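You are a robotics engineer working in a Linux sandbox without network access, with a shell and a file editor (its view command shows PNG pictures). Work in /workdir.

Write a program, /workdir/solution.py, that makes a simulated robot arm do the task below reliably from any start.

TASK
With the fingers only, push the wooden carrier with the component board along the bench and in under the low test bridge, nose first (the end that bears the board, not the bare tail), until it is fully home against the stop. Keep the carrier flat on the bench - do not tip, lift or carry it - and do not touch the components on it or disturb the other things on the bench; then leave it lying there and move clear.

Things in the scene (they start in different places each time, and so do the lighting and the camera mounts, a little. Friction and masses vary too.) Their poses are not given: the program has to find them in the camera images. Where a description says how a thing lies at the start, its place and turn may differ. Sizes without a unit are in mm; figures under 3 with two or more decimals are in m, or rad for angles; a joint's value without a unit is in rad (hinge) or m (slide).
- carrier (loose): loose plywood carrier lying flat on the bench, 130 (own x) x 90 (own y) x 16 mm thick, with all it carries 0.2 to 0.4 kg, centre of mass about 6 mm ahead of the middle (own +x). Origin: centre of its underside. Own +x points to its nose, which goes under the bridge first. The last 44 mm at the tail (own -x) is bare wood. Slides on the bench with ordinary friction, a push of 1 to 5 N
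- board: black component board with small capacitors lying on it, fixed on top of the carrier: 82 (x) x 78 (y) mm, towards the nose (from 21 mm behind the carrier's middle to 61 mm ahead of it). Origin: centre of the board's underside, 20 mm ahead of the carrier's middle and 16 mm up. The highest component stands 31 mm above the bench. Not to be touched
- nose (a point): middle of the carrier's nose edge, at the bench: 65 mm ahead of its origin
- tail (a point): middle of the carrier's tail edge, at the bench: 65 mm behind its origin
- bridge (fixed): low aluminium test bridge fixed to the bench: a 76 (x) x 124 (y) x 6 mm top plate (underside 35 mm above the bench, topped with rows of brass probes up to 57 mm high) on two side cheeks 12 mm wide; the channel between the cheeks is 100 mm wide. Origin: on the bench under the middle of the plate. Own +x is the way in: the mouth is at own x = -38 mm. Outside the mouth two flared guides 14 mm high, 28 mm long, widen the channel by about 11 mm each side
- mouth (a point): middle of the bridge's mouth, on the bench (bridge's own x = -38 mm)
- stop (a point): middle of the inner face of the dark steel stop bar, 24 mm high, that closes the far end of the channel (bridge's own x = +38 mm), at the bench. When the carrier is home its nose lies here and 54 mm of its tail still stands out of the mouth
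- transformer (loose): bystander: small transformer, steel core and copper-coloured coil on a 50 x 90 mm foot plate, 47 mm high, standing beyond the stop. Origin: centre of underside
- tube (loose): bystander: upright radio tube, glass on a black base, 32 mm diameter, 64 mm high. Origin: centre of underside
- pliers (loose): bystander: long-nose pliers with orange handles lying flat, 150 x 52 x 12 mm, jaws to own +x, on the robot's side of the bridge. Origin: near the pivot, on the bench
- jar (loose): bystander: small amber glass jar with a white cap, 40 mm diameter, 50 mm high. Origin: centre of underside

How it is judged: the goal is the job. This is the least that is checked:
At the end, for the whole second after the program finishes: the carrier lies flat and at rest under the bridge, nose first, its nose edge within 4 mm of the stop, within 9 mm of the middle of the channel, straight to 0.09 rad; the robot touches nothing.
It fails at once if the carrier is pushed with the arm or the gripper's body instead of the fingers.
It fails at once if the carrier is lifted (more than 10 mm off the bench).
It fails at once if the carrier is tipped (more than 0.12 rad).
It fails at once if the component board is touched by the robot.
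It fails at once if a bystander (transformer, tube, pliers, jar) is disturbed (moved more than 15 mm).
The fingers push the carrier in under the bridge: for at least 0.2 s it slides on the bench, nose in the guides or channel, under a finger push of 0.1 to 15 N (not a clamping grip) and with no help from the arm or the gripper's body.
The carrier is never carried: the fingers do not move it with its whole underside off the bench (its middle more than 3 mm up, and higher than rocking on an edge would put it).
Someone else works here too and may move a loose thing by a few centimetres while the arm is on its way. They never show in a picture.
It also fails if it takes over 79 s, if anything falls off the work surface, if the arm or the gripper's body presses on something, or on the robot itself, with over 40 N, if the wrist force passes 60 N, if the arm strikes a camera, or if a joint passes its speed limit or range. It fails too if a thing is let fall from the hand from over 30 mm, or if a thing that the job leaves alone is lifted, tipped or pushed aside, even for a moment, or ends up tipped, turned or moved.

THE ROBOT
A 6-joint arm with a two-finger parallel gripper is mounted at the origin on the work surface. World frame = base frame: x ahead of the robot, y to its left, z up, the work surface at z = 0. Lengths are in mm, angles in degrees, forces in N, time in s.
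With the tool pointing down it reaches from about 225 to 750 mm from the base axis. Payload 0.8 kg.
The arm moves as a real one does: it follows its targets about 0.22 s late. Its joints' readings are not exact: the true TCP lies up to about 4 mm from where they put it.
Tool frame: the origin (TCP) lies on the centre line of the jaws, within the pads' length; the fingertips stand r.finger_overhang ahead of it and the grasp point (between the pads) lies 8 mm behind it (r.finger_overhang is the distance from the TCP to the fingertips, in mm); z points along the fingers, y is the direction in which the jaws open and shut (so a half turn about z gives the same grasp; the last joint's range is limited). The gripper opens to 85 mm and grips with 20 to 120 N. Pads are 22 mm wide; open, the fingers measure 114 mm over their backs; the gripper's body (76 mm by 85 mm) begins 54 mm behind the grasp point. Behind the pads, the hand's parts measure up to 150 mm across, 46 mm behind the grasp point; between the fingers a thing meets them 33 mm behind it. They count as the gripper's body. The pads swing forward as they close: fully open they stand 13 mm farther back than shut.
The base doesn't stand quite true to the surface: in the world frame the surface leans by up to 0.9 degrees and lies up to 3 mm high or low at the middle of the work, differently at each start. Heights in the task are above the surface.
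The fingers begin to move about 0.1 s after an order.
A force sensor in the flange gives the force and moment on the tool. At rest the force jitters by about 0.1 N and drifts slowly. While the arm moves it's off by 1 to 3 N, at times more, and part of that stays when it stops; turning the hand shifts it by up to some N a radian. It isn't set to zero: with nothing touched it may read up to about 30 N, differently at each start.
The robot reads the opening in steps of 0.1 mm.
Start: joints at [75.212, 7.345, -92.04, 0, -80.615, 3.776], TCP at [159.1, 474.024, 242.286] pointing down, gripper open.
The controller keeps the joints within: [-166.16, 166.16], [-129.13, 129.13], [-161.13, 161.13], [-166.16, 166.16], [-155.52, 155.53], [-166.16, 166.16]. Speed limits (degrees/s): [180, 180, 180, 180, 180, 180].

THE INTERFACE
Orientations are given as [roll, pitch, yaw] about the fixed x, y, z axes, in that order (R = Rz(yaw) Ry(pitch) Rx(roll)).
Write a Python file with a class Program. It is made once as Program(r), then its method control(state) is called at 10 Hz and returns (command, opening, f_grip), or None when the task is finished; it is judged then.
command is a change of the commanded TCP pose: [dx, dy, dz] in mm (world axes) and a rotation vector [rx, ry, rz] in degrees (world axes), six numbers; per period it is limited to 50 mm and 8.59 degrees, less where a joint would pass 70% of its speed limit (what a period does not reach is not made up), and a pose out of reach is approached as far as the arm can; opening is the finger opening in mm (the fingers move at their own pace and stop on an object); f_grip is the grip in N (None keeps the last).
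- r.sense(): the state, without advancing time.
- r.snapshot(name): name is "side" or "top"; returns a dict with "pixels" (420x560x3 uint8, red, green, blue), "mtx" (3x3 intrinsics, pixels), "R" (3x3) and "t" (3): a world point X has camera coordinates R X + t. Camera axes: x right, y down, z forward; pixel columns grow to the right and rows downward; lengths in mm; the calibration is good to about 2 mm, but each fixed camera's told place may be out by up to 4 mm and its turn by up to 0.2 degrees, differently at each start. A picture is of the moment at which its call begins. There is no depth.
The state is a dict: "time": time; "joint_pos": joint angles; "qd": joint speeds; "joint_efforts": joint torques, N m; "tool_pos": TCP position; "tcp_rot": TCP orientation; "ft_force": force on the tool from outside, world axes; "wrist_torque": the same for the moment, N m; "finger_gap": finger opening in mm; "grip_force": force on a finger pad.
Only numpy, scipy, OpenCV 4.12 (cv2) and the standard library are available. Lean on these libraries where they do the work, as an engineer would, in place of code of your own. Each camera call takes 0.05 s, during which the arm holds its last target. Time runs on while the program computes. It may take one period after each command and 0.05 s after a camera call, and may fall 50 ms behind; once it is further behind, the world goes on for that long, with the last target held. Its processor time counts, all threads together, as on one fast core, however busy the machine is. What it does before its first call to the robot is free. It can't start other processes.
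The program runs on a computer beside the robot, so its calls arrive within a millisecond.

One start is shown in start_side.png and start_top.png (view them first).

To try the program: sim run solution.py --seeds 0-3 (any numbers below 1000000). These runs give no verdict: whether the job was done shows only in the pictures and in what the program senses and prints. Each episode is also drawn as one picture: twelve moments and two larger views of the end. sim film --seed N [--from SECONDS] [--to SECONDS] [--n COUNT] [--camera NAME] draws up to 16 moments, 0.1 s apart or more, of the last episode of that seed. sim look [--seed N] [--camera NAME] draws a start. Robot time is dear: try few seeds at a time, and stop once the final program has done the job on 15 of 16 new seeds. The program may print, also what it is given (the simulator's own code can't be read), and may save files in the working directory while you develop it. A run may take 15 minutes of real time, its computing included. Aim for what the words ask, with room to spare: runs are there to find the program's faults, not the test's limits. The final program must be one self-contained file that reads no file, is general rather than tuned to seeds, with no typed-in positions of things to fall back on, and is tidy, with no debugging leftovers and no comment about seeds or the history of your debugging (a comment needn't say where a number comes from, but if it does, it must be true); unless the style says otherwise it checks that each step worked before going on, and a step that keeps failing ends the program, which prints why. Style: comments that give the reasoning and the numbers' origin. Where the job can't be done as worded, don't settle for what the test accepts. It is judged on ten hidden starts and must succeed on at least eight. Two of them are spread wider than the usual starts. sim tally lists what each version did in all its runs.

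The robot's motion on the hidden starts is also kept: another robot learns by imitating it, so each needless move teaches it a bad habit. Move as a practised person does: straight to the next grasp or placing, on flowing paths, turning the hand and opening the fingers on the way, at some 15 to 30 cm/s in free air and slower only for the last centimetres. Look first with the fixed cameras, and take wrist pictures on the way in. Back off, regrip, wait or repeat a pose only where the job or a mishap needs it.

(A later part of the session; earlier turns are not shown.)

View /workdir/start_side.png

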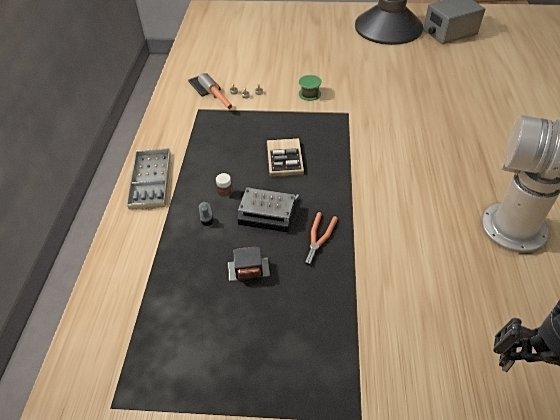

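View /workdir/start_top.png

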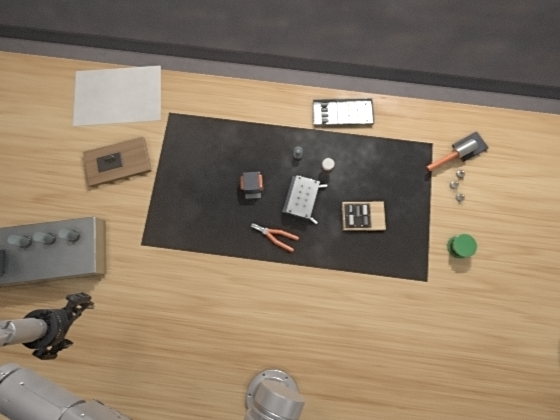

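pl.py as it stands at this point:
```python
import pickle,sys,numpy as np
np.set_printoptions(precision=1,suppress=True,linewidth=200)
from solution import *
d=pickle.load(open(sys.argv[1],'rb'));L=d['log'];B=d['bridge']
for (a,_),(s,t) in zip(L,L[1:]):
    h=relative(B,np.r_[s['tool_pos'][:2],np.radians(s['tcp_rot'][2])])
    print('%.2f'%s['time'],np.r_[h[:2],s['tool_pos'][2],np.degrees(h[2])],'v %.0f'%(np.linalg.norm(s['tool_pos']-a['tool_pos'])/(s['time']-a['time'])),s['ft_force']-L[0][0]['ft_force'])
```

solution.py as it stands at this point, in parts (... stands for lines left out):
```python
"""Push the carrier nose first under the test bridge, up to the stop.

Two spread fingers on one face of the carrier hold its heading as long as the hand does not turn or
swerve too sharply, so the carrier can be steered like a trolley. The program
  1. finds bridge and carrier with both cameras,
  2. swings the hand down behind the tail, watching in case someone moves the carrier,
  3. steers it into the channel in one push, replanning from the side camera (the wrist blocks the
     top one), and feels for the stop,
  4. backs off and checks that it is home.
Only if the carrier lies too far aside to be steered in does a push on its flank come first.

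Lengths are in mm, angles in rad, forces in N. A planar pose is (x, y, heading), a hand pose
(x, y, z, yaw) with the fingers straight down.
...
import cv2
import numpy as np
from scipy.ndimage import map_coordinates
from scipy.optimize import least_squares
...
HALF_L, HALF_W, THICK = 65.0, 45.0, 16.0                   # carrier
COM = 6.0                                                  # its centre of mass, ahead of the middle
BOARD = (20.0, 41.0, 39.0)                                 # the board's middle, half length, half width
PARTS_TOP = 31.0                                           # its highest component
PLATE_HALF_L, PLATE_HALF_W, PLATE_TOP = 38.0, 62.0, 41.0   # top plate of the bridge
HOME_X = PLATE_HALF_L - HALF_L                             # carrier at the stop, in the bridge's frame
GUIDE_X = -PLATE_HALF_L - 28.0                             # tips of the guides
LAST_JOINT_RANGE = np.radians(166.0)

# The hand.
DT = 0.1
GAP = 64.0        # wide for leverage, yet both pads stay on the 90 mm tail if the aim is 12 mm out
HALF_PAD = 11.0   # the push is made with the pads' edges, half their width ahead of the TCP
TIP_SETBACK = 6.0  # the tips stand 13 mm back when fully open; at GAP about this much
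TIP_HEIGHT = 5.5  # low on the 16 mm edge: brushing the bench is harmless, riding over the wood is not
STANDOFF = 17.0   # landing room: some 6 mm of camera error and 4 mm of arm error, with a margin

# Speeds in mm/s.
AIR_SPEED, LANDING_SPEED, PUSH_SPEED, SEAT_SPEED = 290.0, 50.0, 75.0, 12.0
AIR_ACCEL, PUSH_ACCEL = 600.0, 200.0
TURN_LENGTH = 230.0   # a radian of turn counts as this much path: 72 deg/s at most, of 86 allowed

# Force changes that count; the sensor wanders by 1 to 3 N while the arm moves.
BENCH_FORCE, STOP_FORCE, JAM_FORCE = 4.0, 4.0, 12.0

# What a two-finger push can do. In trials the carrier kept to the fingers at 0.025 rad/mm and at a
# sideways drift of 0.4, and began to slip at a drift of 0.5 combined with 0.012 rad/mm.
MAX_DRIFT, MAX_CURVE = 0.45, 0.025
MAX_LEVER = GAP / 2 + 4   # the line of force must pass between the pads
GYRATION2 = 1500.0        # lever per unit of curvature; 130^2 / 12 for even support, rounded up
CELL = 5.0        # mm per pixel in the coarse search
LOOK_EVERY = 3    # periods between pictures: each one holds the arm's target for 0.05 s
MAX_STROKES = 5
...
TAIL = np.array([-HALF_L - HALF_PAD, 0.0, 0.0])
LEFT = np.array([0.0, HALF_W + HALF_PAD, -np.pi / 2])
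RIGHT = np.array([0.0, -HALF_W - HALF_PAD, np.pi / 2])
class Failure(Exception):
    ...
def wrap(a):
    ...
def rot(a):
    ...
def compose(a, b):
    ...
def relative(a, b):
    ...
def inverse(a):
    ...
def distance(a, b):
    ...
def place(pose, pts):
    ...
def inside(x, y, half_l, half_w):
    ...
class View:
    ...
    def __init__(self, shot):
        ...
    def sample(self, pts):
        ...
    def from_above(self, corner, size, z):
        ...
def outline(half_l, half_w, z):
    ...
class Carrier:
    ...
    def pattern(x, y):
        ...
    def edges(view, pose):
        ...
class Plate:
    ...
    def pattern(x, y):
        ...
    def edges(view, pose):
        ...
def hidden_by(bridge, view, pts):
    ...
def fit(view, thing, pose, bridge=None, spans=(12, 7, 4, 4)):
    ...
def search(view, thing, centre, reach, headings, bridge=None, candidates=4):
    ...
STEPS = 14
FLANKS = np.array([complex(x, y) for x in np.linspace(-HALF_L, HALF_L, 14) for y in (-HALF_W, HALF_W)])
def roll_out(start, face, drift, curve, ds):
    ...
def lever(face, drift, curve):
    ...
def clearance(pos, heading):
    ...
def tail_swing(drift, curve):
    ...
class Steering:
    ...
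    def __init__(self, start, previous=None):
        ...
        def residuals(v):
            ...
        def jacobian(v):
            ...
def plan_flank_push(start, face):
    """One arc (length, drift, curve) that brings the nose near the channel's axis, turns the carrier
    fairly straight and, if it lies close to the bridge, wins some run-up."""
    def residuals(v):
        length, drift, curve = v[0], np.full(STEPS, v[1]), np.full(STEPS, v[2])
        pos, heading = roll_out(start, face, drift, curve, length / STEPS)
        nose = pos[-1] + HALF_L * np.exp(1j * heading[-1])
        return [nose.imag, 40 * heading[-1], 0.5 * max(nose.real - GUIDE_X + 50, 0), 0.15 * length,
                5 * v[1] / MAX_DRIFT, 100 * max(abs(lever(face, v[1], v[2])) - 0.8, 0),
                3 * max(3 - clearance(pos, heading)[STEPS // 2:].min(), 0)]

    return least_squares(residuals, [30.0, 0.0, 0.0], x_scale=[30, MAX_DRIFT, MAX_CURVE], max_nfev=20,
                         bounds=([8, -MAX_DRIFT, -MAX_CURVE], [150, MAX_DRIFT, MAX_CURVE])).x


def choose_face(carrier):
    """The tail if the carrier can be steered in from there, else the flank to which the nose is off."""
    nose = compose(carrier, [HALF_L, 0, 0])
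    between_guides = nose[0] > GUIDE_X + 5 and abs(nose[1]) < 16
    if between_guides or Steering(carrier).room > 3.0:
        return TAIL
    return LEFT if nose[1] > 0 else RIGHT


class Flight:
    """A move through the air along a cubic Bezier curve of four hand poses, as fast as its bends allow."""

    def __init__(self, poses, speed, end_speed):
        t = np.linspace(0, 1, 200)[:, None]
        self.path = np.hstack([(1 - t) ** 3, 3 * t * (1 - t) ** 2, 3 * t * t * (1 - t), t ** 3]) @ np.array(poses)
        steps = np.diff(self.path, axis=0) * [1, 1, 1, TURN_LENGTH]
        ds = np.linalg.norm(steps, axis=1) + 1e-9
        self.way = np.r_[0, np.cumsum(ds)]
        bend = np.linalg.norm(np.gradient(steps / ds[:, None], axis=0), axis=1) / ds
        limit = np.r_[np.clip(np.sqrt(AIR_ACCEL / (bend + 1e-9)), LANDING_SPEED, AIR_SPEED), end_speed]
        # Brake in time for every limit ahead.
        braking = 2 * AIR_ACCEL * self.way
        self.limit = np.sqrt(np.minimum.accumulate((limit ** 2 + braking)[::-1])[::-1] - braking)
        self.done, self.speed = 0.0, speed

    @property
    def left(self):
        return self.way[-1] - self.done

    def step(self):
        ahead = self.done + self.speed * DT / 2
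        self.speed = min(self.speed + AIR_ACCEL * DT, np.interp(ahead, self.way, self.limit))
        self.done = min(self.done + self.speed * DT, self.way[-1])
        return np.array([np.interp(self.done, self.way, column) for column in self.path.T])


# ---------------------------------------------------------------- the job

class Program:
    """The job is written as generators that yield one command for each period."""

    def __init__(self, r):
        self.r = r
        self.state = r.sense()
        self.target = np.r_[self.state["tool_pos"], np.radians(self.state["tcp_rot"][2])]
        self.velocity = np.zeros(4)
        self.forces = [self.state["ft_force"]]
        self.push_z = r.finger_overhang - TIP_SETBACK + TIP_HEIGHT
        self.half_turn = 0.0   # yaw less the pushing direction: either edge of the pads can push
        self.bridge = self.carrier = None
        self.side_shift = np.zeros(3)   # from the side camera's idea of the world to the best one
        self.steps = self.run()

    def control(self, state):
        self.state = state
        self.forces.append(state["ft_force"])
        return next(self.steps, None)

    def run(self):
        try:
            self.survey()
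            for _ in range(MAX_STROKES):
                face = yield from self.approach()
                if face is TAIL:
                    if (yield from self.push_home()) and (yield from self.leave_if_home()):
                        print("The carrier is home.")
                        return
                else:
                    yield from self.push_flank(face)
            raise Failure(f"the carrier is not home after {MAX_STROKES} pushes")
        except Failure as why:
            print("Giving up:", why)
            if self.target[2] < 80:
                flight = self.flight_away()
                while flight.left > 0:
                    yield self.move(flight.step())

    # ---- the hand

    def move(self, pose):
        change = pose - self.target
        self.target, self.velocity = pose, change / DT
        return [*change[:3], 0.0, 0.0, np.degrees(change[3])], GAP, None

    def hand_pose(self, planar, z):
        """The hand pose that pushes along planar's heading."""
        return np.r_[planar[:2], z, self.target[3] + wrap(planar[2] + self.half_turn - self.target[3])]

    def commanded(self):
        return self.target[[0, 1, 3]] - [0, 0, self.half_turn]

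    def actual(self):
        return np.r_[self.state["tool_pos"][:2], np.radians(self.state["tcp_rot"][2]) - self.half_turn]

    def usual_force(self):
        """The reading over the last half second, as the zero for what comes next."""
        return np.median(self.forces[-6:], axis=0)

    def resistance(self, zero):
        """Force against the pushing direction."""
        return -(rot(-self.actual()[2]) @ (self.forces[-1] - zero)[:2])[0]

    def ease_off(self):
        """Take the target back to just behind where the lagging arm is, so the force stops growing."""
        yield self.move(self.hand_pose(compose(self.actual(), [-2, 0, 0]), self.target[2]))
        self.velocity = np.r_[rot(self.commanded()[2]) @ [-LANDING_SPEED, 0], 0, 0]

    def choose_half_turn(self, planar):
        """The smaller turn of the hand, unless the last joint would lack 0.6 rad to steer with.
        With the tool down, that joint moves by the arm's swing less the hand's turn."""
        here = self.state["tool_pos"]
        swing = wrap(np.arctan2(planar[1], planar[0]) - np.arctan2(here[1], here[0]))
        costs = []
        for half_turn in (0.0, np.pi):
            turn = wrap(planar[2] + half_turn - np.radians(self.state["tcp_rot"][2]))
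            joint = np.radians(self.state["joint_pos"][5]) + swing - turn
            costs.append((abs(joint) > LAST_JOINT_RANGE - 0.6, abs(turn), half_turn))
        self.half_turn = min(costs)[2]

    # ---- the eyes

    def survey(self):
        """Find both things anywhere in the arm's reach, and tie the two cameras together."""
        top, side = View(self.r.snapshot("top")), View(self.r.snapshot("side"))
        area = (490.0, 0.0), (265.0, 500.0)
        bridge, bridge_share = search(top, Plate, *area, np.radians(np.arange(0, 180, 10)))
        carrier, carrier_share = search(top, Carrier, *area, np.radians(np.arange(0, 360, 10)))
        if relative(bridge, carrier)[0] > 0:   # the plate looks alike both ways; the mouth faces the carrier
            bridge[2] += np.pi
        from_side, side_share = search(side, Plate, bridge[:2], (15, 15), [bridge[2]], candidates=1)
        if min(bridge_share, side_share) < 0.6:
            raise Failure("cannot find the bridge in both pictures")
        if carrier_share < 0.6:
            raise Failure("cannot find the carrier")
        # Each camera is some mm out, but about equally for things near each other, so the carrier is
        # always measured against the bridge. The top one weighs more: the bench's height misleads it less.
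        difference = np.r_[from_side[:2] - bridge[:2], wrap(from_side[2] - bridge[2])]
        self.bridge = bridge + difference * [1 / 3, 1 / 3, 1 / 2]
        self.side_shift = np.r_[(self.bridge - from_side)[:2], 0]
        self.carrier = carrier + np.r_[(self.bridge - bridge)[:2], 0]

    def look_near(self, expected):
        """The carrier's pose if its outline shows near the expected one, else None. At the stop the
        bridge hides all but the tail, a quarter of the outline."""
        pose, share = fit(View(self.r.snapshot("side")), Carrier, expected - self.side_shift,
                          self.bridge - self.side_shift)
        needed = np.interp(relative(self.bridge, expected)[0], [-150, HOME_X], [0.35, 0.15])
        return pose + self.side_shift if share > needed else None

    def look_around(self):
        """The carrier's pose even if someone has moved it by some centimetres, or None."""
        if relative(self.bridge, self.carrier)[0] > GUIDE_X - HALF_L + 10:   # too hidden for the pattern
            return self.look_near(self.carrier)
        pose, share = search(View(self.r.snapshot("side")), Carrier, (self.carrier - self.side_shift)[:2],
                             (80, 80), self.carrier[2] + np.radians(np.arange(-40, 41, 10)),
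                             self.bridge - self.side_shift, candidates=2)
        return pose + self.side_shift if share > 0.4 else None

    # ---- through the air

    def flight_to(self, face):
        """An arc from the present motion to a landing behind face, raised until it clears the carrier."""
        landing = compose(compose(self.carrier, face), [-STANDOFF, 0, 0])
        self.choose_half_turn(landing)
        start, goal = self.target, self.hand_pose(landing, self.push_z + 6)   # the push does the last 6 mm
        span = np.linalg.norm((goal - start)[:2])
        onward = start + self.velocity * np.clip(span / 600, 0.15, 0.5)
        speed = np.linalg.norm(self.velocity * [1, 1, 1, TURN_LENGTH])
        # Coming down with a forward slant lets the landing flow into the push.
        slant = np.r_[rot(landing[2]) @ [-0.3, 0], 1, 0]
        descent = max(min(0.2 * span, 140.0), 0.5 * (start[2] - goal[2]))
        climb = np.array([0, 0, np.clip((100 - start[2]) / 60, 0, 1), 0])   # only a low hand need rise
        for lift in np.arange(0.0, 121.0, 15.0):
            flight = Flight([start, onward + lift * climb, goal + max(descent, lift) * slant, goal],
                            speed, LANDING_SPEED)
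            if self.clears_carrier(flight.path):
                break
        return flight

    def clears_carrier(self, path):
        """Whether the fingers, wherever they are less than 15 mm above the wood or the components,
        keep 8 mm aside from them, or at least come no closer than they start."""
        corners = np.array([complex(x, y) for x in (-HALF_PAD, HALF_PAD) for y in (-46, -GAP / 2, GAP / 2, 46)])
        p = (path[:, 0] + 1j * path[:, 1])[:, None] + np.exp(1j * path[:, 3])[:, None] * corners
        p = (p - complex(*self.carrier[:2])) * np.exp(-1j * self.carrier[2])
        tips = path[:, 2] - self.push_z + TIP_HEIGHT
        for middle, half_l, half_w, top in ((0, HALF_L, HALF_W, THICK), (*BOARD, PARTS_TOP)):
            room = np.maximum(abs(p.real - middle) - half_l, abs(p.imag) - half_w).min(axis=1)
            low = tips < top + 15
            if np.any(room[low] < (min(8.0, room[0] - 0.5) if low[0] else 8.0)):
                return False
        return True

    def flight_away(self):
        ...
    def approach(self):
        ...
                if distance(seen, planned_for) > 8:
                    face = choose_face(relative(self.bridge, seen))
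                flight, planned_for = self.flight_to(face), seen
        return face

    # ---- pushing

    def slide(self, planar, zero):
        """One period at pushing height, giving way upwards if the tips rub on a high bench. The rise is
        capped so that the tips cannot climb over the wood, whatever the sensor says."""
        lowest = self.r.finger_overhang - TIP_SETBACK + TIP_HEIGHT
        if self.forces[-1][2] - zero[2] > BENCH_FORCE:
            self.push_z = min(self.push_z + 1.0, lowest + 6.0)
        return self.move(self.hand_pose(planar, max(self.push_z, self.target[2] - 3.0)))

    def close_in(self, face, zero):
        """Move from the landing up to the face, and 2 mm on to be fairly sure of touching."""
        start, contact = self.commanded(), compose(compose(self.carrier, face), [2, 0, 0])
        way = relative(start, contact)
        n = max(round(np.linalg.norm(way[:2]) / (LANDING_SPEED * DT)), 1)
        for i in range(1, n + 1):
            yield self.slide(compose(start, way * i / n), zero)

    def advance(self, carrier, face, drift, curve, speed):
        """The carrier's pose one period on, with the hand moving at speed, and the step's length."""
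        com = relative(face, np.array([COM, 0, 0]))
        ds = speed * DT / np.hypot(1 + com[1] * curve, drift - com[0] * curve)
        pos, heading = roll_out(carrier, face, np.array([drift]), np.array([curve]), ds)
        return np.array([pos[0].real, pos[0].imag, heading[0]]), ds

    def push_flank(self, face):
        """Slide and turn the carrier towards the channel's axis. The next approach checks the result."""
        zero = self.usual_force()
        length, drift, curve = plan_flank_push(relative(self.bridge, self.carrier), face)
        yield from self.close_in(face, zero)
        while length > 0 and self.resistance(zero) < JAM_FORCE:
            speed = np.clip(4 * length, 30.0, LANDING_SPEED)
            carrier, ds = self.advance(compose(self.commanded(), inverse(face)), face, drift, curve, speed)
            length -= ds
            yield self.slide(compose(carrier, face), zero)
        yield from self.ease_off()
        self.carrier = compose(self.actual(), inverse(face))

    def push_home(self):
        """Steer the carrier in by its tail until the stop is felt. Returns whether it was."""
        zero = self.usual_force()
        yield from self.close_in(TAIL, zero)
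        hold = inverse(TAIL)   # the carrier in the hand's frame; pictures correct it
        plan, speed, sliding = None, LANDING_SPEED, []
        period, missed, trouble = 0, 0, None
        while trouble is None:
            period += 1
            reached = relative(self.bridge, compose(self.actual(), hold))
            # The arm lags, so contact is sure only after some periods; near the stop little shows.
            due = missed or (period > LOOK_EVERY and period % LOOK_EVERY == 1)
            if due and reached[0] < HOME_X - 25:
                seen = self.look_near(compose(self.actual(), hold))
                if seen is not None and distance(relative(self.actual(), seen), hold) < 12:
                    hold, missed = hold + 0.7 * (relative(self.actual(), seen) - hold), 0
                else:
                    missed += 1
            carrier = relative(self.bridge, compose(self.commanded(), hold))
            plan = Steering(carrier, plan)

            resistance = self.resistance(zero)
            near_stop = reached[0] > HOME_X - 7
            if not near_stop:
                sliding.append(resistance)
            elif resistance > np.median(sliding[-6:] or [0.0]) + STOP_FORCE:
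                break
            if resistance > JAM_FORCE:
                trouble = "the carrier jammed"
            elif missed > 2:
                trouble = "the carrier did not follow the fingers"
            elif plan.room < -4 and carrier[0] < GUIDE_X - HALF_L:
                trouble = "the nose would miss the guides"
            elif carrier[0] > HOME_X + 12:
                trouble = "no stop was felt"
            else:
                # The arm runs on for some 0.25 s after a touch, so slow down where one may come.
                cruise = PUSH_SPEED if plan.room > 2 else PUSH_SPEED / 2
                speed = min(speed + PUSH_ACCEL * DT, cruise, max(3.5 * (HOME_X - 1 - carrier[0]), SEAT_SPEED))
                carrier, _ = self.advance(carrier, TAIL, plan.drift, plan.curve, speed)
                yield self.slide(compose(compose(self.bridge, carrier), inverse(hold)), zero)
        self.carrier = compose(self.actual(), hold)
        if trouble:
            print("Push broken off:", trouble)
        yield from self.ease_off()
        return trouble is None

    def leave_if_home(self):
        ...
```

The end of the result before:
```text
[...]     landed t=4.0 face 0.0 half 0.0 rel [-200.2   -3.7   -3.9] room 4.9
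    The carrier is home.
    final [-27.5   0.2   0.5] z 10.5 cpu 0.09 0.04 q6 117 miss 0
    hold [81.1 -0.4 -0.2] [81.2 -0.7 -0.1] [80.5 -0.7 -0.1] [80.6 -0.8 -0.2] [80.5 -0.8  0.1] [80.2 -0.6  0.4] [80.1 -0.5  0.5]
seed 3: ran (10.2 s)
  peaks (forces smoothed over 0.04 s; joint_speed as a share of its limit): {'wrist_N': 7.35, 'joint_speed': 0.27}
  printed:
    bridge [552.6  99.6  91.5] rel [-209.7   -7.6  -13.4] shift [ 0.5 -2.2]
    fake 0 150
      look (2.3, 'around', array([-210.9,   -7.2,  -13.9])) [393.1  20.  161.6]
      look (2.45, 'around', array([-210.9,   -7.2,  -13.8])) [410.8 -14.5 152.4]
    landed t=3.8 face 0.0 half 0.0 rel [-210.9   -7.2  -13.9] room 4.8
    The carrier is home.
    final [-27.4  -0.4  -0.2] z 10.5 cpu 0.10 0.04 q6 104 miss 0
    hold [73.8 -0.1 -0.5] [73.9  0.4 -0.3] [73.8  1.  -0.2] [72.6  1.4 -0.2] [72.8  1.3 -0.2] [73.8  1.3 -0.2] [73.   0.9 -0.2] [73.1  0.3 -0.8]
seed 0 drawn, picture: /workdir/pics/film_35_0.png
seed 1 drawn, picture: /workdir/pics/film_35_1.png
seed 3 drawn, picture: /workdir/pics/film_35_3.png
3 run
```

```bash
cd /workdir; python3 pl.py data/r_489_138.pkl | tail -52; sim film --seed 6 --from 6.5 --to 10.5 --n 12
```

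View /workdir/pics/film_32_6.png

```text
4.95 [-164.4  -29.6   10.8  -90. ] v 52 [ 3.2 -4.   1.3]
5.05 [-161.1  -25.8   10.7  -88.1] v 51 [ 3.2 -4.1  1.3]
5.15 [-157.9  -21.9   10.6  -86.2] v 50 [ 3.7 -3.7  0.8]
5.25 [-154.8  -18.    10.6  -84.3] v 50 [ 3.2 -3.7  1.1]
5.35 [-151.9  -13.9   10.6  -82.4] v 50 [ 3.4 -3.4  1.1]
5.45 [-149.3  -10.1   10.6  -80.7] v 46 [ 3.7 -3.5  1.6]
5.55 [-147.2   -7.    10.6  -79.3] v 38 [ 3.5 -3.8  2. ]
5.65 [-145.5   -4.2   10.6  -78. ] v 33 [ 3.7 -3.   1.4]
5.75 [-144.    -1.6   10.5  -76.9] v 29 [ 2.2 -2.6  1.2]
5.85 [-143.8   -1.6   10.6  -77. ] v 2 [ 1.6 -3.  -0.5]
6.00 [-144.1   -4.1   16.   -77.5] v 40 [ 1.6 -2.4 -1.1]
6.15 [-144.8   -4.8   29.6  -77.8] v 91 [ 2.  -2.3 -0.7]
6.30 [-145.9   -2.3   48.9  -77.9] v 130 [ 2.2 -2.5 -0.2]
6.40 [-147.3    3.4   62.2  -77.9] v 145 [ 1.5 -2.5 -0.5]
6.50 [-149.6   13.9   76.2  -77.8] v 177 [ 2.2 -2.3 -0.3]
6.65 [-154.2   34.6   93.4  -77.7] v 182 [ 1.4 -2.7 -0.3]
6.80 [-158.8   55.7  101.5  -77.5] v 154 [ 2.5 -2.3  0.8]
6.95 [-163.3   76.2  102.7  -77.4] v 140 [ 2.1 -2.3  1.1]
7.05 [-166.1   89.3   99.9  -77.3] v 136 [ 1.5 -2.2  1.1]
7.15 [-168.9  102.1   92.8  -77.2] v 149 [ 1.9 -3.   0.9]
7.30 [-172.   117.2   76.6  -77.1] v 149 [ 1.4 -2.3  1.7]
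7.40 [-173.1  121.9   64.5  -77. ] v 130 [ 2.  -2.2  1.3]
7.50 [-173.6  124.1   49.7  -77. ] v 149 [ 1.5 -3.1 -0.3]
7.65 [-173.6  124.8   31.5  -77. ] v 122 [ 1.9 -2.5 -0.2]
7.75 [-173.5  124.2   24.3  -77. ] v 72 [ 1.9 -2.8  0.1]
7.85 [-173.2  123.1   18.7  -76.9] v 57 [ 1.3 -2.4  0.6]
7.95 [-172.3  119.4   14.8  -76.8] v 54 [ 1.4 -2.9  0.5]
8.05 [-171.1  114.8   12.5  -76.7] v 53 [ 1.3 -2.9 -0.1]
8.15 [-170.   110.    11.5  -77.2] v 50 [ 0.9 -2.8  0.3]
8.25 [-169.3  106.1   10.9  -77.9] v 40 [-12.5  -4.   18. ]
8.35 [-169.3  106.    10.8  -78.6] v 2 [-17.   -3.1  30.7]
8.45 [-169.2  105.9   10.9  -78.7] v 1 [-9.7 -4.  15.4]
8.60 [-169.7  109.2   12.4  -78.4] v 24 [ 1.7 -2.4  0.1]
8.70 [-170.8  115.1   14.2  -78.4] v 63 [ 2.  -2.7  0.7]
8.80 [-171.6  118.8   15.7  -78.5] v 40 [ 1.5 -2.7 -0.1]
8.90 [-171.7  119.3   15.3  -78.4] v 7 [ 1.4 -3.1  0.3]
9.00 [-171.5  117.    13.2  -78.3] v 31 [ 1.7 -2.2  0.5]
9.10 [-170.6  112.7   11.6  -78.1] v 47 [ 1.5 -2.9 -0.1]
9.20 [-169.8  109.1   10.9  -78.3] v 38 [-13.   -6.4  21.7]
9.30 [-169.7  108.7   10.8  -78.9] v 4 [-24.9  -5.4  35.9]
9.40 [-169.6  108.    10.8  -79.9] v 7 [-32.2  -4.5  45.2]
9.50 [-169.6  108.    10.9  -79.8] v 2 [-13.7  -4.9  18.1]
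9.65 [-170.   110.8   13.1  -79.5] v 24 [ 2.4 -2.4 -0.3]
9.75 [-171.1  117.4   15.1  -79.5] v 70 [ 2.1 -3.3 -0.2]
9.85 [-172.4  124.    17.7  -79.6] v 72 [ 1.8 -2.5 -0.6]
9.95 [-173.8  131.7   21.9  -79.7] v 89 [ 1.9 -3.1 -1.2]
10.05 [-175.2  139.3   30.6  -79.8] v 117 [ 1.8 -2.4 -0.2]
10.15 [-176.3  145.8   45.4  -79.8] v 161 [ 2.2 -2.9 -0. ]
10.25 [-177.3  151.    63.7  -79.8] v 191 [ 1.8 -2.9 -0.1]
10.35 [-177.9  154.4   81.8  -79.8] v 184 [ 1.2 -2.4 -0.5]
10.45 [-178.3  156.4   96.7  -79.8] v 150 [ 1.8 -2.3 -0.1]
10.55 [-178.5  157.7  106.7  -79.8] v 101 [ 2.  -2.5  0.2]
picture: /workdir/pics/part_0_6.png
```

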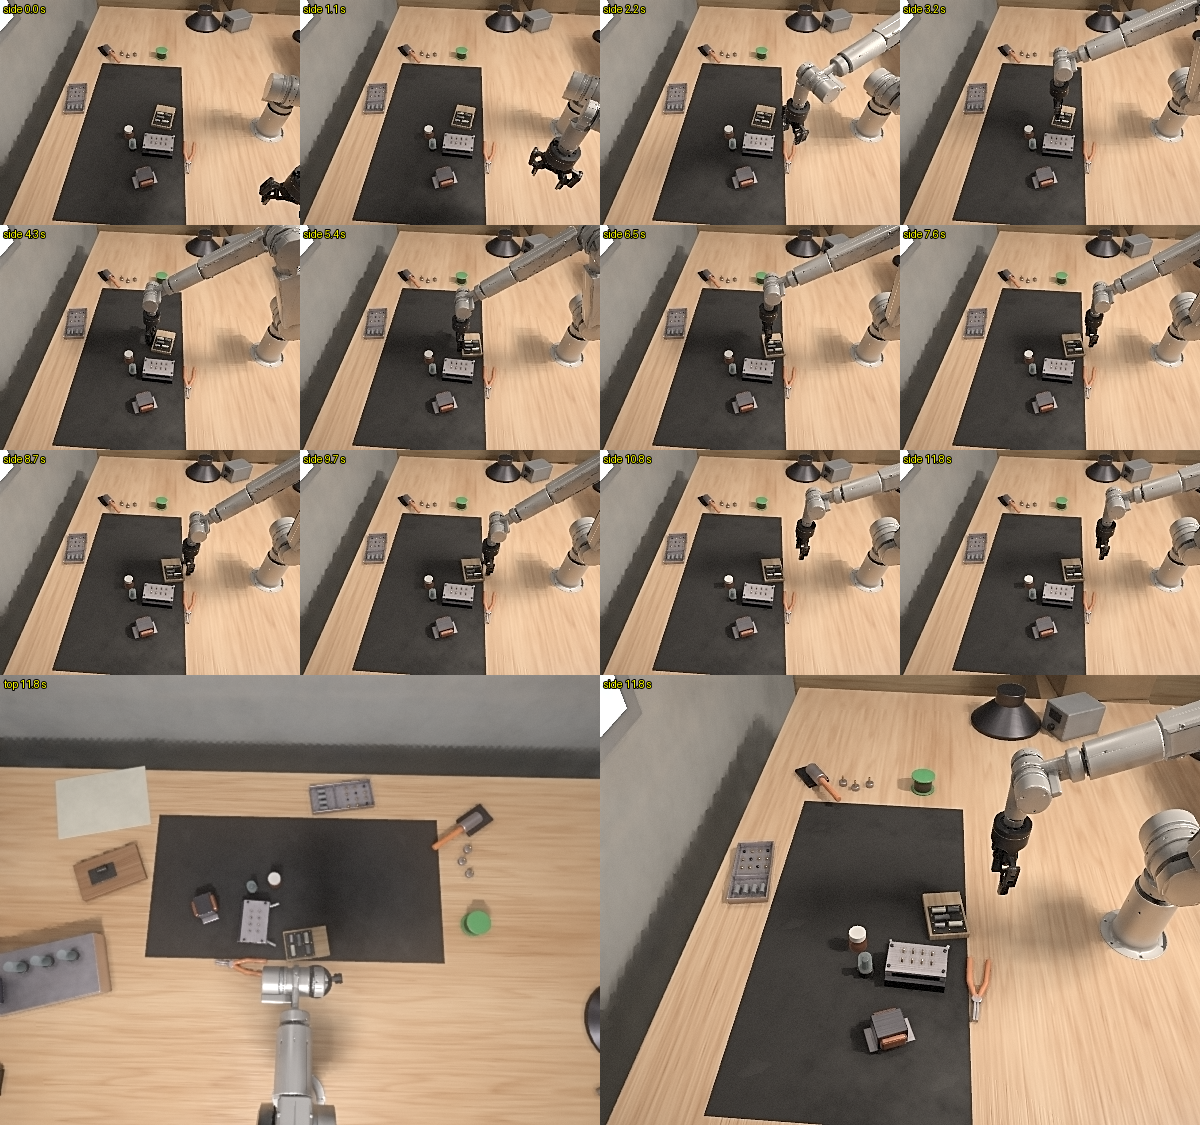

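```bash
cd /workdir; python3 - <<'E'
s=open('solution.py').read()
def rep(a,b):
    global s
    assert s.count(a)==1,a
    s=s.replace(a,b)
rep('''  2. swings the hand down behind the tail, watching in case someone moves the carrier,
''','''  2. swings the hand down behind the tail, watching in case someone moves the carrier, and feels
     for the bench, whose height is too uncertain to hit a 16 mm edge blind,
''')
a=s.index("GAP = 64.0");b=s.index("# Speeds in")
s=s[:a]+'''GAP = 64.0          # wide for leverage, yet both pads stay on the 90 mm tail if the aim is 12 mm out
HALF_PAD = 11.0     # the push is made with the pads' edges, half their width ahead of the TCP
TIP_SETBACK = 5.0   # the tips stand 13 mm back when fully open; at GAP roughly this much
TIP_HEIGHT = 7.0    # above the bench: stays on the edge though the bench's lean adds or takes 3 mm
BENCH_DOUBT = 10.0  # 3 mm of bench height, 4 mm of lean and up to 4 mm of arm error, rarely all at once
STANDOFF = 17.0     # landing room: some 6 mm of camera error and 4 mm of arm error, with a margin

'''+s[b:]
rep('''AIR_SPEED, LANDING_SPEED, PUSH_SPEED, SEAT_SPEED = 290.0, 50.0, 75.0, 12.0
''','''AIR_SPEED, LANDING_SPEED, PUSH_SPEED = 290.0, 50.0, 75.0
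# The arm runs on for some 0.25 s after a touch and is some 4 N/mm stiff: about 1 N for each mm/s.
FEEL_SPEED, SEAT_SPEED = 16.0, 12.0
''')
rep("# Speeds in mm/s.","# Speeds in mm/s, accelerations in mm/s^2.")
rep('''        self.push_z = r.finger_overhang - TIP_SETBACK + TIP_HEIGHT
''','''        self.bench_z = r.finger_overhang - TIP_SETBACK   # the TCP's height with the tips on the bench
        self.bench_felt = False
''')
rep('''                face = yield from self.approach()
                if face is TAIL:
''','''                face = yield from self.approach()
                if not self.bench_felt:
                    yield from self.feel_bench()
                    if self.carrier_moved():
                        continue
                if face is TAIL:
''')
rep('''        start, goal = self.target, self.hand_pose(landing, self.push_z + 6)   # the push does the last 6 mm
''','''        height = TIP_HEIGHT if self.bench_felt else BENCH_DOUBT
        start, goal = self.target, self.hand_pose(landing, self.bench_z + height)
''')
rep('''        # Coming down with a forward slant lets the landing flow into the push.
        slant = np.r_[rot(landing[2]) @ [-0.3, 0], 1, 0]''','''        slant = np.r_[rot(landing[2]) @ [-0.3, 0], 1, 0]   # come down leaning away from the carrier''')
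rep('''                            speed, LANDING_SPEED)''','''                            speed, LANDING_SPEED if self.bench_felt else FEEL_SPEED)''')
rep("path[:, 2] - self.push_z + TIP_HEIGHT","path[:, 2] - self.bench_z")
rep('''    # ---- through the air
''','''    def carrier_moved(self):
        """A last look before pushing."""
        seen = self.look_around()
        if seen is None or distance(seen, self.carrier) < 12:
            return False
        self.carrier = seen
        return True

    # ---- through the air
''')
a=s.index("    def slide(");b=s.index("    def close_in")
s=s[:a]+'''    def feel_bench(self):
        """Touch the bench and rise to pushing height. Tips that drag on it can wedge the arm, and tips
        that are too high would ride over the wood and into the board."""
        lowest = self.bench_z - 2 * BENCH_DOUBT
        while self.forces[-1][2] - self.usual_force()[2] < BENCH_FORCE:
            if self.target[2] < lowest:
                raise Failure("cannot feel the bench")
            yield self.move(self.target - [0, 0, FEEL_SPEED * DT, 0])
        self.bench_z, self.bench_felt = self.state["tool_pos"][2], True
        yield self.slide(self.commanded())

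    def slide(self, planar):
        return self.move(self.hand_pose(planar, self.bench_z + TIP_HEIGHT))

'''+s[b:]
a=s.index("    def close_in");b=s.index("    def advance")
s=s[:a]+'''    def close_in(self, face):
        """Move from the landing up to the face, and 2 mm on to be fairly sure of touching. Returns the
        force reading from before the touch."""
        start, contact = self.commanded(), compose(compose(self.carrier, face), [2, 0, 0])
        way = relative(start, contact)
        n = max(round(np.linalg.norm(way[:2]) / (LANDING_SPEED * DT)), 1)
        for i in range(1, n + 1):
            yield self.slide(compose(start, way * i / n))
        return np.median(self.forces[-3:], axis=0)   # the lagging arm is still in the air

'''+s[b:]
rep('''        zero = self.usual_force()
        length, drift''','''        length, drift''')
rep("        yield from self.close_in(face, zero)","        zero = yield from self.close_in(face)")
rep('''        zero = self.usual_force()
        yield from self.close_in(TAIL, zero)''','''        zero = yield from self.close_in(TAIL)''')
rep("self.slide(compose(carrier, face), zero)","self.slide(compose(carrier, face))")
rep("inverse(hold)), zero)","inverse(hold)))")
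rep("np.median(sliding[-6:] or [0.0]) + STOP_FORCE","np.median(sliding[-6:]) + STOP_FORCE")
rep("plan, speed, sliding = None, LANDING_SPEED, []","plan, speed = None, LANDING_SPEED\n        sliding = [5.0]   # resistance on the way; until measured, the most that the task names")
rep("BENCH_FORCE, STOP_FORCE, JAM_FORCE = 4.0,","BENCH_FORCE, STOP_FORCE, JAM_FORCE = 4.5,")
rep('''"""The reading over the last half second, as the zero for what comes next."""''','''"""The reading over the last half second, against which a sudden change shows."""''')
rep("# The arm runs on for some 0.25 s after a touch, so slow down where one may come.","# Slow down wherever a touch may come: close to a wall, and before the stop.")
open('solution.py','w').write(s)
d=open('dbg_tail.py').read().replace("s.push_z","round(s.bench_z,1)")
open('dbg_tail.py','w').write(d)
for n,m in(('A','# harness: believe'),('B','# harness: spoil')):
    t=open('dbg%s.py'%n).read();open('h%s.py'%n,'w').write(t[t.index(m):])
E
cat > mk.sh <<'E'
cat solution.py dbg_tail.py > dbg.py; cat dbg.py hA.py > dbgA.py; cat dbg.py hB.py > dbgB.py
E
sh mk.sh; sim run dbgB.py --seeds 6,7;  sim run dbg.py --seeds 4,8,9,10; python3 pl.py data/r_605_186.pkl | sed -n '25,200p'
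```

```text
seed 6: ran (18.51 s, 0.06 s of it while the program computed)
  peaks (forces smoothed over 0.04 s; joint_speed as a share of its limit): {'wrist_N': 21.48, 'joint_speed': 0.39}
  printed:
    bridge [489.8 138.5  87.5] rel [-171.     9.9   -7.3] shift [-1.2 -0. ]
      look (2.7083, 'around', None) [442.3 112.5 142.9]
      look (2.8583, 'around', None) [461.6  86.3 131.7]
      look (3.0083, 'around', array([-181. ,   12.3,   -7.5])) [477.5  64.2 121.7]
      look (3.1583, 'around', array([-181. ,   12.2,   -7.5])) [492.2  43.9 111.6]
      look (3.5083, 'around', array([-171.6,   10.9,   -7.4])) [526.2  -5.8  81.5]
      look (3.6583, 'around', array([-171.4,   11. ,   -7.4])) [537.1 -28.6  63.6]
    landed t=4.3 face 90.00662952534756 half 3.141592653589793 rel [-171.4   11.    -7.4] room 4.9
      look (7.0083, 'around', None) [485.3  -5.   16.7]
      look (7.1583, 'around', None) [487.7  -5.4  22.1]
      look (7.3083, 'around', None) [488.4  -6.1  35.6]
      look (7.4583, 'around', None) [485.7  -7.1  54.7]
      look (7.6083, 'around', None) [477.4  -8.7  73. ]
      look (7.7583, 'around', None) [464.1 -11.   88.2]
      look (7.9083, 'around', None) [447.  -14.   99.3]
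      look (8.0583, 'around', None) [427.2 -17.5 105.3]
    landed t=8.9 face -90.00662952534756 half 0.0 rel [-156.3   56.9   13.2] room -29.5
    flank plan [55.2 -0.4 -4.5]
    landed t=12.9 face 0.0 half 0.0 rel [-168.2    5.    -0.3] room 4.9
    The carrier is home.
    final [-27.8   0.1   0. ] z 9.6 cpu 0.14 0.06 q6 98 miss 0
    hold [73.6 -0.  -0.2] [73.5 -0.1 -0.1] [73.4 -0.2 -0.3] [73.3 -0.2 -0.2] [73.6 -0.1  0. ]
seed 7: ran (15.55 s)
  peaks (forces smoothed over 0.04 s; joint_speed as a share of its limit): {'wrist_N': 16.28, 'joint_speed': 0.3}
  printed:
    bridge [581.  233.8  83.8] rel [-201.5   26.    13.1] shift [-1.5  0.9]
      look (2.3, 'around', array([-209.7,   23.9,   12.7])) [451.7 209.9 155. ]
      look (2.45, 'around', array([-209.7,   23.9,   12.9])) [476.3 186.6 144.2]
      look (2.8, 'around', array([-200.5,   26.1,   13. ])) [525.9 138.9 120.7]
      look (3.3, 'around', array([-200.6,   26.2,   12.7])) [590.7  68.3  74.2]
      look (3.45, 'around', array([-200.6,   26.2,   12.9])) [602.   51.2  54.4]
    landed t=4.0 face 90.00662952534756 half 3.141592653589793 rel [-200.5   26.2   13. ] room 4.6
    landed t=8.6 face 0.0 half 3.141592653589793 rel [-197.4   57.4   14.3] room 4.4
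    The carrier is home.
    final [-26.9  -0.3  -0.1] z 9.9 cpu 0.13 0.04 q6 134 miss 0
    hold [75.5  0.3  0. ] [75.3 -0.4  0.2] [75.2 -0.6  0.1] [74.8 -0.9 -0.4] [74.7 -1.  -0.4] [74.6 -1.  -0.3] [74.5 -0.9 -0. ] [74.3 -0.7 -0.1] [74.2 -0.6  0.2]
seed 6 drawn, picture: /workdir/pics/film_37_6.png
seed 7 drawn, picture: /workdir/pics/film_37_7.png
2 run
seed 4: ran (10.55 s)
  peaks (forces smoothed over 0.04 s; joint_speed as a share of its limit): {'wrist_N': 12.98, 'joint_speed': 0.22}
  printed:
    bridge [605.7 186.3  80.4] rel [-188.1   -7.9  -13.3] shift [-1.3 -1.9]
    landed t=3.7 face 0.0 half 0.0 rel [-187.9   -8.9  -12.9] room 4.8
    The carrier is home.
    final [-27.3   0.1   0.6] z 10.8 cpu 0.12 0.03 q6 83 miss 0
    hold [73.7  0.7  0. ] [73.7  0.9  0.1] [73.7  1.3  0.2] [74.1  1.4  0. ] [74.   1.3  0.1] [74.   1.3  0.2]
seed 8: ran (10.9 s)
  peaks (forces smoothed over 0.04 s; joint_speed as a share of its limit): {'wrist_N': 12.13, 'joint_speed': 0.25}
  printed:
    bridge [548.  120.   96.6] rel [-175.9   -7.3   -5.2] shift [1.9 1.9]
    landed t=4.0 face 0.0 half 0.0 rel [-176.6   -6.8   -5.4] room 4.9
    The carrier is home.
    final [-27.1  -0.   -0.2] z 7.4 cpu 0.12 0.04 q6 104 miss 0
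    hold [71.7  0.3 -0.4] [72.1  0.1 -0.2] [72.   0.6 -0.2] [72.   0.5 -0.3] [71.8  0.3 -0.3] [71.8  0.1 -0.1]
seed 9: ran (12.05 s)
  peaks (forces smoothed over 0.04 s; joint_speed as a share of its limit): {'wrist_N': 9.45, 'joint_speed': 0.26}
  printed:
    bridge [656.3  60.4  96.5] rel [-182.    28.7   16.4] shift [ 2.7 -6.3]
    landed t=4.5 face 0.0 half 0.0 rel [-181.5   29.4   17.2] room 4.3
    The carrier is home.
    final [-26.6   0.1   0.2] z 7.3 cpu 0.12 0.04 q6 127 miss 0
    hold [79.2  0.9  0.4] [80.6  1.3  0.5] [80.6  2.2  0.8] [80.3  2.8  0.7] [80.2  2.9  0.5] [80.   2.6  0.6] [79.6  2.4  0.4] [78.2  2.7  0.8]
seed 10: ran (11.4 s)
  peaks (forces smoothed over 0.04 s; joint_speed as a share of its limit): {'wrist_N': 12.85, 'joint_speed': 0.26}
  printed:
    bridge [555.8  56.7  81.9] rel [-191.1  -24.4   13.5] shift [ 1.1 -4. ]
    landed t=4.3 face 0.0 half 0.0 rel [-189.6  -24.4   13.9] room 4.8
    The carrier is home.
    final [-26.7   0.5   0.8] z 7.7 cpu 0.12 0.03 q6 114 miss 0
    hold [77.3 -0.3  0. ] [76.9 -0.4  0.3] [76.6 -0.3  0.1] [76.6 -0.2 -0.1] [76.2 -0.2  0.1] [76.  -0.2  0.1]
seed 4 drawn, picture: /workdir/pics/film_41_4.png
seed 8 drawn, picture: /workdir/pics/film_41_8.png
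seed 9 drawn, picture: /workdir/pics/film_41_9.png
seed 10 drawn, picture: /workdir/pics/film_41_10.png
4 run
3.00 [-223.2   86.4  105.9  -12.7] v 256 [-0.2  1.4 -0.1]
3.15 [-246.4   62.    87.9  -13. ] v 254 [0.2 0.7 0.6]
3.25 [-258.5   48.5   75.9  -13.1] v 218 [ 0.4  1.  -0.1]
3.35 [-268.5   35.8   61.9  -13.2] v 214 [1.3 1.1 0.8]
3.50 [-277.2   23.5   41.4  -13.4] v 170 [ 0.5  0.4 -0.2]
3.60 [-279.    19.    32.   -13.4] v 106 [1.  0.9 0.2]
3.70 [-279.1   16.3   25.4  -13.3] v 72 [-0.1  0.4  0.1]
3.85 [-279.    14.4   19.7  -13.3] v 40 [0.1 0.6 0.4]
3.95 [-278.8   13.8   17.5  -13.3] v 22 [-0.2  0.4  0.2]
4.05 [-278.6   13.5   15.6  -13.3] v 19 [ 0.2  0.4 -0. ]
4.15 [-278.4   13.3   13.9  -13.3] v 18 [-0.1 -0.   0.5]
4.25 [-278.3   13.1   12.3  -13.3] v 16 [0.4 0.1 0.2]
4.35 [-278.2   12.8   10.8  -13.3] v 15 [-1.2  0.4  6.3]
4.45 [-278.2   12.8   10.8  -13.3] v 1 [-3.   1.1 13.4]
4.60 [-278.2   13.4   12.7  -13.3] v 14 [ 0.   0.4 -0.4]
4.70 [-276.6   13.4   15.2  -13.3] v 29 [ 0.2 -0.1 -0.1]
4.80 [-273.3   11.9   17.1  -13.2] v 41 [ 0.3 -0.5  0.2]
4.90 [-269.2   10.2   18.4  -13.1] v 47 [ 0.8  0.3 -0.3]
5.00 [-264.7    8.8   18.6  -12.9] v 47 [ 0.1  0.5 -0.2]
5.10 [-259.8    6.7   18.4  -12. ] v 53 [ 0.6 -1.7 -0.4]
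5.20 [-254.3    3.6   18.4  -10.4] v 63 [ 0.  -1.2  0.1]
5.35 [-246.    -1.6   18.3   -7.4] v 66 [-0.6 -1.4  0. ]
5.45 [-240.9   -4.5   18.3   -5.5] v 58 [-0.2 -1.6 -0.3]
5.55 [-234.9   -7.4   18.2   -3.4] v 66 [ 0.  -1.1  0. ]
5.70 [-225.7  -11.    18.2   -0.6] v 66 [ 0.9 -1.6  0.8]
5.80 [-220.   -12.5   18.2    0.8] v 59 [ 0.7 -1.5  0.3]
5.90 [-213.4  -13.8   18.2    2.2] v 67 [ 0.  -1.6 -0.2]
6.05 [-203.5  -14.7   18.1    3.7] v 67 [ 1.3 -1.1 -1. ]
6.15 [-197.6  -14.6   18.1    4.3] v 59 [ 1.  -1.5 -1.4]
6.25 [-191.   -14.1   18.2    4.6] v 66 [ 0.6 -1.3 -0.3]
6.40 [-181.2  -12.5   18.2    4.5] v 66 [ 1.  -1.7 -0.5]
6.50 [-175.5  -11.4   18.2    4. ] v 59 [ 0.7 -1.2 -0.8]
6.60 [-169.1   -9.8   18.1    3.3] v 66 [ 1.  -1.4  0.1]
6.75 [-159.6   -6.9   18.1    2.3] v 66 [ 0.6 -1.2 -0. ]
6.85 [-153.9   -5.3   18.1    1.7] v 59 [ 0.6 -1.3 -0.7]
6.95 [-147.5   -3.8   18.1    1.1] v 66 [ 0.9 -0.8  0. ]
7.10 [-137.8   -1.9   18.3    0.4] v 66 [ 0.2 -1.3 -0.7]
7.20 [-131.8   -1.7   18.5    0.1] v 60 [ 0.5 -1.4 -0.9]
7.30 [-125.3   -1.4   18.4   -0.1] v 65 [ 1.4 -1.3 -0. ]
7.40 [-118.8   -1.3   18.4   -0.2] v 64 [ 0.4 -1.2 -0.1]
7.50 [-113.6   -1.3   18.4   -0.2] v 53 [-0.  -1.2  0.2]
7.60 [-109.8   -1.2   18.4   -0.2] v 38 [ 0.5 -1.1  0.4]
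7.70 [-107.1   -1.2   18.3   -0.2] v 26 [ 0.6 -1.4  0.3]
7.80 [-105.3   -1.2   18.4   -0.2] v 19 [ 1.  -1.4  0.3]
7.90 [-103.8   -1.2   18.3   -0.2] v 15 [ 1.  -1.1  0.6]
8.00 [-102.4   -1.2   18.3   -0.2] v 13 [ 0.5 -0.9  0.8]
8.10 [-101.2   -1.2   18.3   -0.2] v 13 [ 0.4 -1.7  0.6]
8.20 [-101.    -1.3   18.3   -0.2] v 2 [ 0.3 -5.5  1.4]
8.30 [-100.9   -1.4   18.3   -0.2] v 2 [-0.3 -6.4  2.4]
8.40 [-101.    -1.4   18.3   -0.2] v 1 [ 0.4 -1.6  1. ]
8.50 [-102.8   -1.1   18.6   -0.1] v 19 [-0.   0.5 -0.5]
8.60 [-109.1   -1.1   21.8   -0.1] v 71 [ 0.4 -0.1 -1.3]
8.75 [-119.7   -1.3   34.9   -0.2] v 112 [ 0.5 -0.1 -1.2]
8.85 [-125.5   -0.7   47.3   -0.2] v 137 [ 0.1  0.5 -1.1]
8.95 [-130.2   -0.6   64.8   -0.2] v 181 [ 1.6  0.5 -0.2]
9.05 [-133.2   -1.3   83.2   -0.2] v 187 [-0.2 -0.1  0.6]
9.15 [-135.2   -1.5   98.    -0.2] v 150 [0.9 0.  1. ]
9.25 [-136.3   -1.6  107.7   -0.2] v 98 [ 0.9 -0.5 -0.2]
```

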